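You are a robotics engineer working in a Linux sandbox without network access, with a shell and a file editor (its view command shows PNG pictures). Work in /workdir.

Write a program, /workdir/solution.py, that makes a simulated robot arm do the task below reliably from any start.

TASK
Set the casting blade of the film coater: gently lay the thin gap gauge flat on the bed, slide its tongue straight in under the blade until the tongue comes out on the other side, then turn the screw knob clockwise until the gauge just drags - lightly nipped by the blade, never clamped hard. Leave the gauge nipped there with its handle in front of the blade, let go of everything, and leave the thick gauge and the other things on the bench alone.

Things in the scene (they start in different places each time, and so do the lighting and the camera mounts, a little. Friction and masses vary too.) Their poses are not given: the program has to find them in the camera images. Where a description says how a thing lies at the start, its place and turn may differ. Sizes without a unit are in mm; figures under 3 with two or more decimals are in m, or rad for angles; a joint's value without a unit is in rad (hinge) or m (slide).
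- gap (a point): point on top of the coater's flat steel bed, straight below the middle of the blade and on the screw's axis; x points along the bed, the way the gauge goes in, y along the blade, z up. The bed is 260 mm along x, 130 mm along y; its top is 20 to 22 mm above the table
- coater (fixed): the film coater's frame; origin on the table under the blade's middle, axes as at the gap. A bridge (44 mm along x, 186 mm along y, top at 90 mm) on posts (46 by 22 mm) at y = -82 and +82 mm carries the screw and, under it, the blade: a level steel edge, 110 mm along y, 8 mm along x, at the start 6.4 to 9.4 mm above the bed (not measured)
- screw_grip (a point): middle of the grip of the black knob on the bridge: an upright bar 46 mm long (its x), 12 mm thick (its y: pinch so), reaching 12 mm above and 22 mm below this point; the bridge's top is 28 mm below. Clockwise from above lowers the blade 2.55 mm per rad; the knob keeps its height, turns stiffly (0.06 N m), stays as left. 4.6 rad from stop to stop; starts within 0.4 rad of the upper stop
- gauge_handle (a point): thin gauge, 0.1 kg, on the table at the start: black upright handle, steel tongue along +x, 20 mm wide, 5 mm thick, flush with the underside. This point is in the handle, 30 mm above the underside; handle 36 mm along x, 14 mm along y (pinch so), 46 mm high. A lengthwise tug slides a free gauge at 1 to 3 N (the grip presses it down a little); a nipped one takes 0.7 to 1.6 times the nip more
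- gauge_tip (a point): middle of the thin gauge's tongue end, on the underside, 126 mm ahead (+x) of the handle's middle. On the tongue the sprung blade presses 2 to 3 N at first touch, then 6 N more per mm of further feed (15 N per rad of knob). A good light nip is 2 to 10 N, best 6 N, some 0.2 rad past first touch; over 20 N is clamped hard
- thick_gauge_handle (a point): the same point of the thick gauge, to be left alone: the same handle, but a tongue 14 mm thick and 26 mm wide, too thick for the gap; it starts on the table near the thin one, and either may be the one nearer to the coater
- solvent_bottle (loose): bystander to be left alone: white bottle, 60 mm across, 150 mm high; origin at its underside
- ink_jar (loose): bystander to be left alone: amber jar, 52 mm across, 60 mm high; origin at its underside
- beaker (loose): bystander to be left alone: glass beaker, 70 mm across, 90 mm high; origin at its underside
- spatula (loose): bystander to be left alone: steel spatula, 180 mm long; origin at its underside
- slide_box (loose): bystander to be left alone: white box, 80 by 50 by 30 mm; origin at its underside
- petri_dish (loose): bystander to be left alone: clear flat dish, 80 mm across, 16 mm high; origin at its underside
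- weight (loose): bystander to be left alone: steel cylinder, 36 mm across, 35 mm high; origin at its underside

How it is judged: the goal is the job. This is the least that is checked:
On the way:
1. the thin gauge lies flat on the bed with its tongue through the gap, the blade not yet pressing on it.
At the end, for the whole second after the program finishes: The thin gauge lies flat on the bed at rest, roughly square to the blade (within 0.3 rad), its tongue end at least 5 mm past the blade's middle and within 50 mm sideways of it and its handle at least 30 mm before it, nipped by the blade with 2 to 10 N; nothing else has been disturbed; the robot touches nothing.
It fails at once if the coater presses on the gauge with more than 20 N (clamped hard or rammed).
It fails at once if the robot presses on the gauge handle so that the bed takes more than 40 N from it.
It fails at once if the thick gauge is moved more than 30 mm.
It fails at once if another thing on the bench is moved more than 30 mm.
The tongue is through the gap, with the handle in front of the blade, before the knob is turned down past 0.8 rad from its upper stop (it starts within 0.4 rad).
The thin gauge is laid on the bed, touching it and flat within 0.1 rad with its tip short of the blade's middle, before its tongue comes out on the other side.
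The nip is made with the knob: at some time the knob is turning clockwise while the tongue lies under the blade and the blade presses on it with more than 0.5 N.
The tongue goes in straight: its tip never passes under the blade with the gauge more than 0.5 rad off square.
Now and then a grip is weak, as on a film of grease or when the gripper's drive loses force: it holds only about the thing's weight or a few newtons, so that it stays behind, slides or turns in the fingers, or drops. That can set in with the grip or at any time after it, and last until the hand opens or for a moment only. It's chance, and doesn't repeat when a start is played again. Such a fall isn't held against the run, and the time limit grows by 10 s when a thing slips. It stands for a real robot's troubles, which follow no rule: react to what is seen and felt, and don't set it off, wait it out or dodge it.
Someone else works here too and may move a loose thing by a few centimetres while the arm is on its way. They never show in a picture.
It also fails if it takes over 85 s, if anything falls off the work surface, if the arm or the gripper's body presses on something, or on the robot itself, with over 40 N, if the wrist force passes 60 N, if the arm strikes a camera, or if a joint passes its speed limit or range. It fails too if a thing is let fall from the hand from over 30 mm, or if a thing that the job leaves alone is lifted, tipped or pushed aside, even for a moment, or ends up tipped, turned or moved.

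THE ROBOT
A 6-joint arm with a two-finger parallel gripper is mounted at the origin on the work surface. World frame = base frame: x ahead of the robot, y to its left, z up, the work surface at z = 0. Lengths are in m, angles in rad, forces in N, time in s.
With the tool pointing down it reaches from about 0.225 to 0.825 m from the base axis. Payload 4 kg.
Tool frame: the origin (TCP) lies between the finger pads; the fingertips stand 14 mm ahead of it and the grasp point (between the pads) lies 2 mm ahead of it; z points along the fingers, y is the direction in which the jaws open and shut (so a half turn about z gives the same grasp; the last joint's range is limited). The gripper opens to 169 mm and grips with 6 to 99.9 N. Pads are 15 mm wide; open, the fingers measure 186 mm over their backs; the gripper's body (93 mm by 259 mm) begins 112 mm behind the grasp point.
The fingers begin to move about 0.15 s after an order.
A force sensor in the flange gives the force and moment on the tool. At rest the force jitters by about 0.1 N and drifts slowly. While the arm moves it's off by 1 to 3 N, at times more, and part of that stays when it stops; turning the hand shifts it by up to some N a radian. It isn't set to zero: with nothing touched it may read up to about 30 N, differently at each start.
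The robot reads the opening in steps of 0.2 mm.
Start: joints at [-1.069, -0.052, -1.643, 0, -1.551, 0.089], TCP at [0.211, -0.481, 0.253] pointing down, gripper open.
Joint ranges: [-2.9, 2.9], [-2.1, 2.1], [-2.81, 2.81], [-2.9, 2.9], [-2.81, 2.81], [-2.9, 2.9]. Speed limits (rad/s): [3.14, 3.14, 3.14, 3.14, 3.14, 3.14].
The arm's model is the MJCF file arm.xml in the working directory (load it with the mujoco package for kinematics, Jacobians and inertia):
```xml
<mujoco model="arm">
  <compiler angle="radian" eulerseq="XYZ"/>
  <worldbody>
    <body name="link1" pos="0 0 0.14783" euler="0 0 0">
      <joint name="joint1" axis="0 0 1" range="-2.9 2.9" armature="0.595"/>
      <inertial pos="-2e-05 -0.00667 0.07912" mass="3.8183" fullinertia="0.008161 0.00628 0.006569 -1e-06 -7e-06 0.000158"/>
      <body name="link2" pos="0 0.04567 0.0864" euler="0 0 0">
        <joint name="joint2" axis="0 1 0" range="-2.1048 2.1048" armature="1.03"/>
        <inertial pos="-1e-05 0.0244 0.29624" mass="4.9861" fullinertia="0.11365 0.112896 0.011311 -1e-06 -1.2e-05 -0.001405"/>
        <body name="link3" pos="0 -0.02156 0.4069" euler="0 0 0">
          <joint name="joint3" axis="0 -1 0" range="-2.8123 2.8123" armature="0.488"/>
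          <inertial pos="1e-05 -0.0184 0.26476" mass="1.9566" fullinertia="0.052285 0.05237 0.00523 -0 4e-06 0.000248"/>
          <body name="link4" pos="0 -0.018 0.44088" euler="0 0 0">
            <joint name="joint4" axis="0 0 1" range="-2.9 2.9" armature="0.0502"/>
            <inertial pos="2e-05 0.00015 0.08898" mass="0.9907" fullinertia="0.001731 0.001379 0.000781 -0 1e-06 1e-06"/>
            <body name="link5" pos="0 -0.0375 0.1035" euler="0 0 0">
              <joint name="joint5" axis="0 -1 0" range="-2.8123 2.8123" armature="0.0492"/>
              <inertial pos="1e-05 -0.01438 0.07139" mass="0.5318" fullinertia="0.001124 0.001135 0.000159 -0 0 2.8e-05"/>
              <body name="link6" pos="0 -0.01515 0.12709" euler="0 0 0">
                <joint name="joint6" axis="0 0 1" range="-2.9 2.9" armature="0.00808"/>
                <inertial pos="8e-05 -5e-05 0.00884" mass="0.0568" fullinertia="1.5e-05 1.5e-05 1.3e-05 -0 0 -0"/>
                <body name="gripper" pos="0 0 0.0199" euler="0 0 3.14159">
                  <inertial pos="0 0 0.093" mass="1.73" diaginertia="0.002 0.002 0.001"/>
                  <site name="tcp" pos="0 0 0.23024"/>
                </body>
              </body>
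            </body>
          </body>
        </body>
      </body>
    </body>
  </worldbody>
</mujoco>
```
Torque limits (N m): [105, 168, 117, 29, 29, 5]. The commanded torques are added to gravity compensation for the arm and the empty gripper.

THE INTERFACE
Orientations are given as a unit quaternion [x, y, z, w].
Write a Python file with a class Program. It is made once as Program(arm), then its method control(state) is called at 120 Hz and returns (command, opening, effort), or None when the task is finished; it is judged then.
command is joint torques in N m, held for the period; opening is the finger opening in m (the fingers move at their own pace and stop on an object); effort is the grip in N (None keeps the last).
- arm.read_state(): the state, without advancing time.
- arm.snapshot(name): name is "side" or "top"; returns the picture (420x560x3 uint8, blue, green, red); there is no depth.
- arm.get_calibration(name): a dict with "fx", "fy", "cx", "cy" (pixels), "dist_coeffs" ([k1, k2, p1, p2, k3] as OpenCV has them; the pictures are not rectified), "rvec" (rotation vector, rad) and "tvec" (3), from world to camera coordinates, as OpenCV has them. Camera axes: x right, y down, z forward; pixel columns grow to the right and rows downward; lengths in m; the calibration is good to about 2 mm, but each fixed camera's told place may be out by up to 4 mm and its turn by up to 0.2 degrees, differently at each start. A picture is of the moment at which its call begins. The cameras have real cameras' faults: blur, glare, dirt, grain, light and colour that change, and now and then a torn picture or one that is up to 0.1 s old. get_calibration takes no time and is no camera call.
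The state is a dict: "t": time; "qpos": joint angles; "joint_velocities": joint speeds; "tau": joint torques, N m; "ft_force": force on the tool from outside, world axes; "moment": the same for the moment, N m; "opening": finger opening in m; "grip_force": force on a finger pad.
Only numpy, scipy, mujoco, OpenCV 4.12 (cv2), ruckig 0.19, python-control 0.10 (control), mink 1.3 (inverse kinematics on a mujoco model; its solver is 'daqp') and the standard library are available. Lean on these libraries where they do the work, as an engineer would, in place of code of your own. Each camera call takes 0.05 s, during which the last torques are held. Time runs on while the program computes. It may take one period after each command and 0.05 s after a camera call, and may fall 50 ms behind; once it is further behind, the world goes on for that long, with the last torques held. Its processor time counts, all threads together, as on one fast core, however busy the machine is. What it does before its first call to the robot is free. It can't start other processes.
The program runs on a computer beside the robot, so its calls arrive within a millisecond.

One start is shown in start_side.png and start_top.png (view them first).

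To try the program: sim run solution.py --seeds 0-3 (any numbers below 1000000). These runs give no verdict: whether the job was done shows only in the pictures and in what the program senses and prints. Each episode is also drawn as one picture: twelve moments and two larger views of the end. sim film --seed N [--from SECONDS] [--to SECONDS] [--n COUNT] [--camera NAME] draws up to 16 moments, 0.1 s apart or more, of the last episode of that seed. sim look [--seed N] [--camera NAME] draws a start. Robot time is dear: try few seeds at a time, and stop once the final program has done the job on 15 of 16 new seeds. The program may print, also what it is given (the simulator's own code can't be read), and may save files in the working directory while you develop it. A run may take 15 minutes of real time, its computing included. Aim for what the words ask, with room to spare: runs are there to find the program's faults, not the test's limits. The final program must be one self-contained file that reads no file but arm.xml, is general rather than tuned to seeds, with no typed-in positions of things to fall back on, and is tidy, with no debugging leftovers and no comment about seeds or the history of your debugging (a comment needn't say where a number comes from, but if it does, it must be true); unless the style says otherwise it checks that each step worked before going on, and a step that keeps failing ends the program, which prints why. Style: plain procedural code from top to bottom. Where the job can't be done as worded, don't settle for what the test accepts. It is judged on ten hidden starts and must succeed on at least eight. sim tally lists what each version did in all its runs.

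View /workdir/start_side.png

View /workdir/start_top.png

```bash
cd /workdir; ls -la; cat arm.xml; sim --help; sim run --help; sim look --help; sim film --help; nproc; python -c "import sys;print(sys.version)"; pip list 2>/dev/null
```

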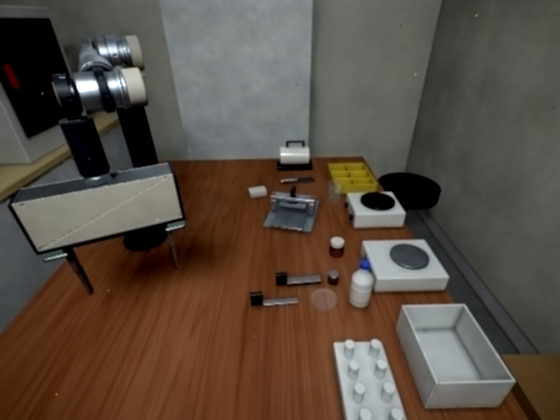

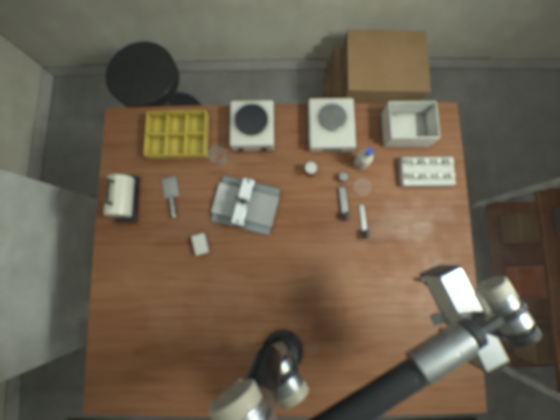

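```text
total 492
drwxr-xr-x  3 agent agent   4096 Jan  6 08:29 .
drwxr-xr-x 23 root  root    4096 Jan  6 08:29 ..
-rw-r--r--  1 agent agent   2086 Jan  1  1970 arm.xml
drwxr-xr-x  2 agent agent   4096 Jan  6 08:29 pics
-rw-r--r--  1 agent agent 248733 Jan  1  1970 start_side.png
-rw-r--r--  1 agent agent 237124 Jan  1  1970 start_top.png
<mujoco model="arm">
  <compiler angle="radian" eulerseq="XYZ"/>
  <worldbody>
    <body name="link1" pos="0 0 0.14783" euler="0 0 0">
      <joint name="joint1" axis="0 0 1" range="-2.9 2.9" armature="0.595"/>
      <inertial pos="-2e-05 -0.00667 0.07912" mass="3.8183" fullinertia="0.008161 0.00628 0.006569 -1e-06 -7e-06 0.000158"/>
      <body name="link2" pos="0 0.04567 0.0864" euler="0 0 0">
        <joint name="joint2" axis="0 1 0" range="-2.1048 2.1048" armature="1.03"/>
        <inertial pos="-1e-05 0.0244 0.29624" mass="4.9861" fullinertia="0.11365 0.112896 0.011311 -1e-06 -1.2e-05 -0.001405"/>
        <body name="link3" pos="0 -0.02156 0.4069" euler="0 0 0">
          <joint name="joint3" axis="0 -1 0" range="-2.8123 2.8123" armature="0.488"/>
          <inertial pos="1e-05 -0.0184 0.26476" mass="1.9566" fullinertia="0.052285 0.05237 0.00523 -0 4e-06 0.000248"/>
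          <body name="link4" pos="0 -0.018 0.44088" euler="0 0 0">
            <joint name="joint4" axis="0 0 1" range="-2.9 2.9" armature="0.0502"/>
            <inertial pos="2e-05 0.00015 0.08898" mass="0.9907" fullinertia="0.001731 0.001379 0.000781 -0 1e-06 1e-06"/>
            <body name="link5" pos="0 -0.0375 0.1035" euler="0 0 0">
              <joint name="joint5" axis="0 -1 0" range="-2.8123 2.8123" armature="0.0492"/>
              <inertial pos="1e-05 -0.01438 0.07139" mass="0.5318" fullinertia="0.001124 0.001135 0.000159 -0 0 2.8e-05"/>
              <body name="link6" pos="0 -0.01515 0.12709" euler="0 0 0">
                <joint name="joint6" axis="0 0 1" range="-2.9 2.9" armature="0.00808"/>
                <inertial pos="8e-05 -5e-05 0.00884" mass="0.0568" fullinertia="1.5e-05 1.5e-05 1.3e-05 -0 0 -0"/>
                <body name="gripper" pos="0 0 0.0199" euler="0 0 3.14159">
                  <inertial pos="0 0 0.093" mass="1.73" diaginertia="0.002 0.002 0.001"/>
                  <site name="tcp" pos="0 0 0.23024"/>
                </body>
              </body>
            </body>
          </body>
        </body>
      </body>
    </body>
  </worldbody>
</mujoco>usage: sim [-h] {run,look,film,tally} ...

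positional arguments:
  {run,look,film,tally}

options:
  -h, --help            show this help message and exit
usage: sim run [-h] [--seeds SEEDS] [--film] program

positional arguments:
  program

options:
  -h, --help     show this help message and exit
  --seeds SEEDS
  --film
usage: sim look [-h] [--seed SEED] [--camera CAMERA]

options:
  -h, --help       show this help message and exit
  --seed SEED
  --camera CAMERA
usage: sim film [-h] [--seed SEED] [--from START] [--to STOP] [--n N]
                [--camera CAMERA]

options:
  -h, --help       show this help message and exit
  --seed SEED
  --from START
  --to STOP
  --n N
  --camera CAMERA
4
3.13.15 (main, Aug  5 2026, 12:25:43) [GCC 15.3.0]
```

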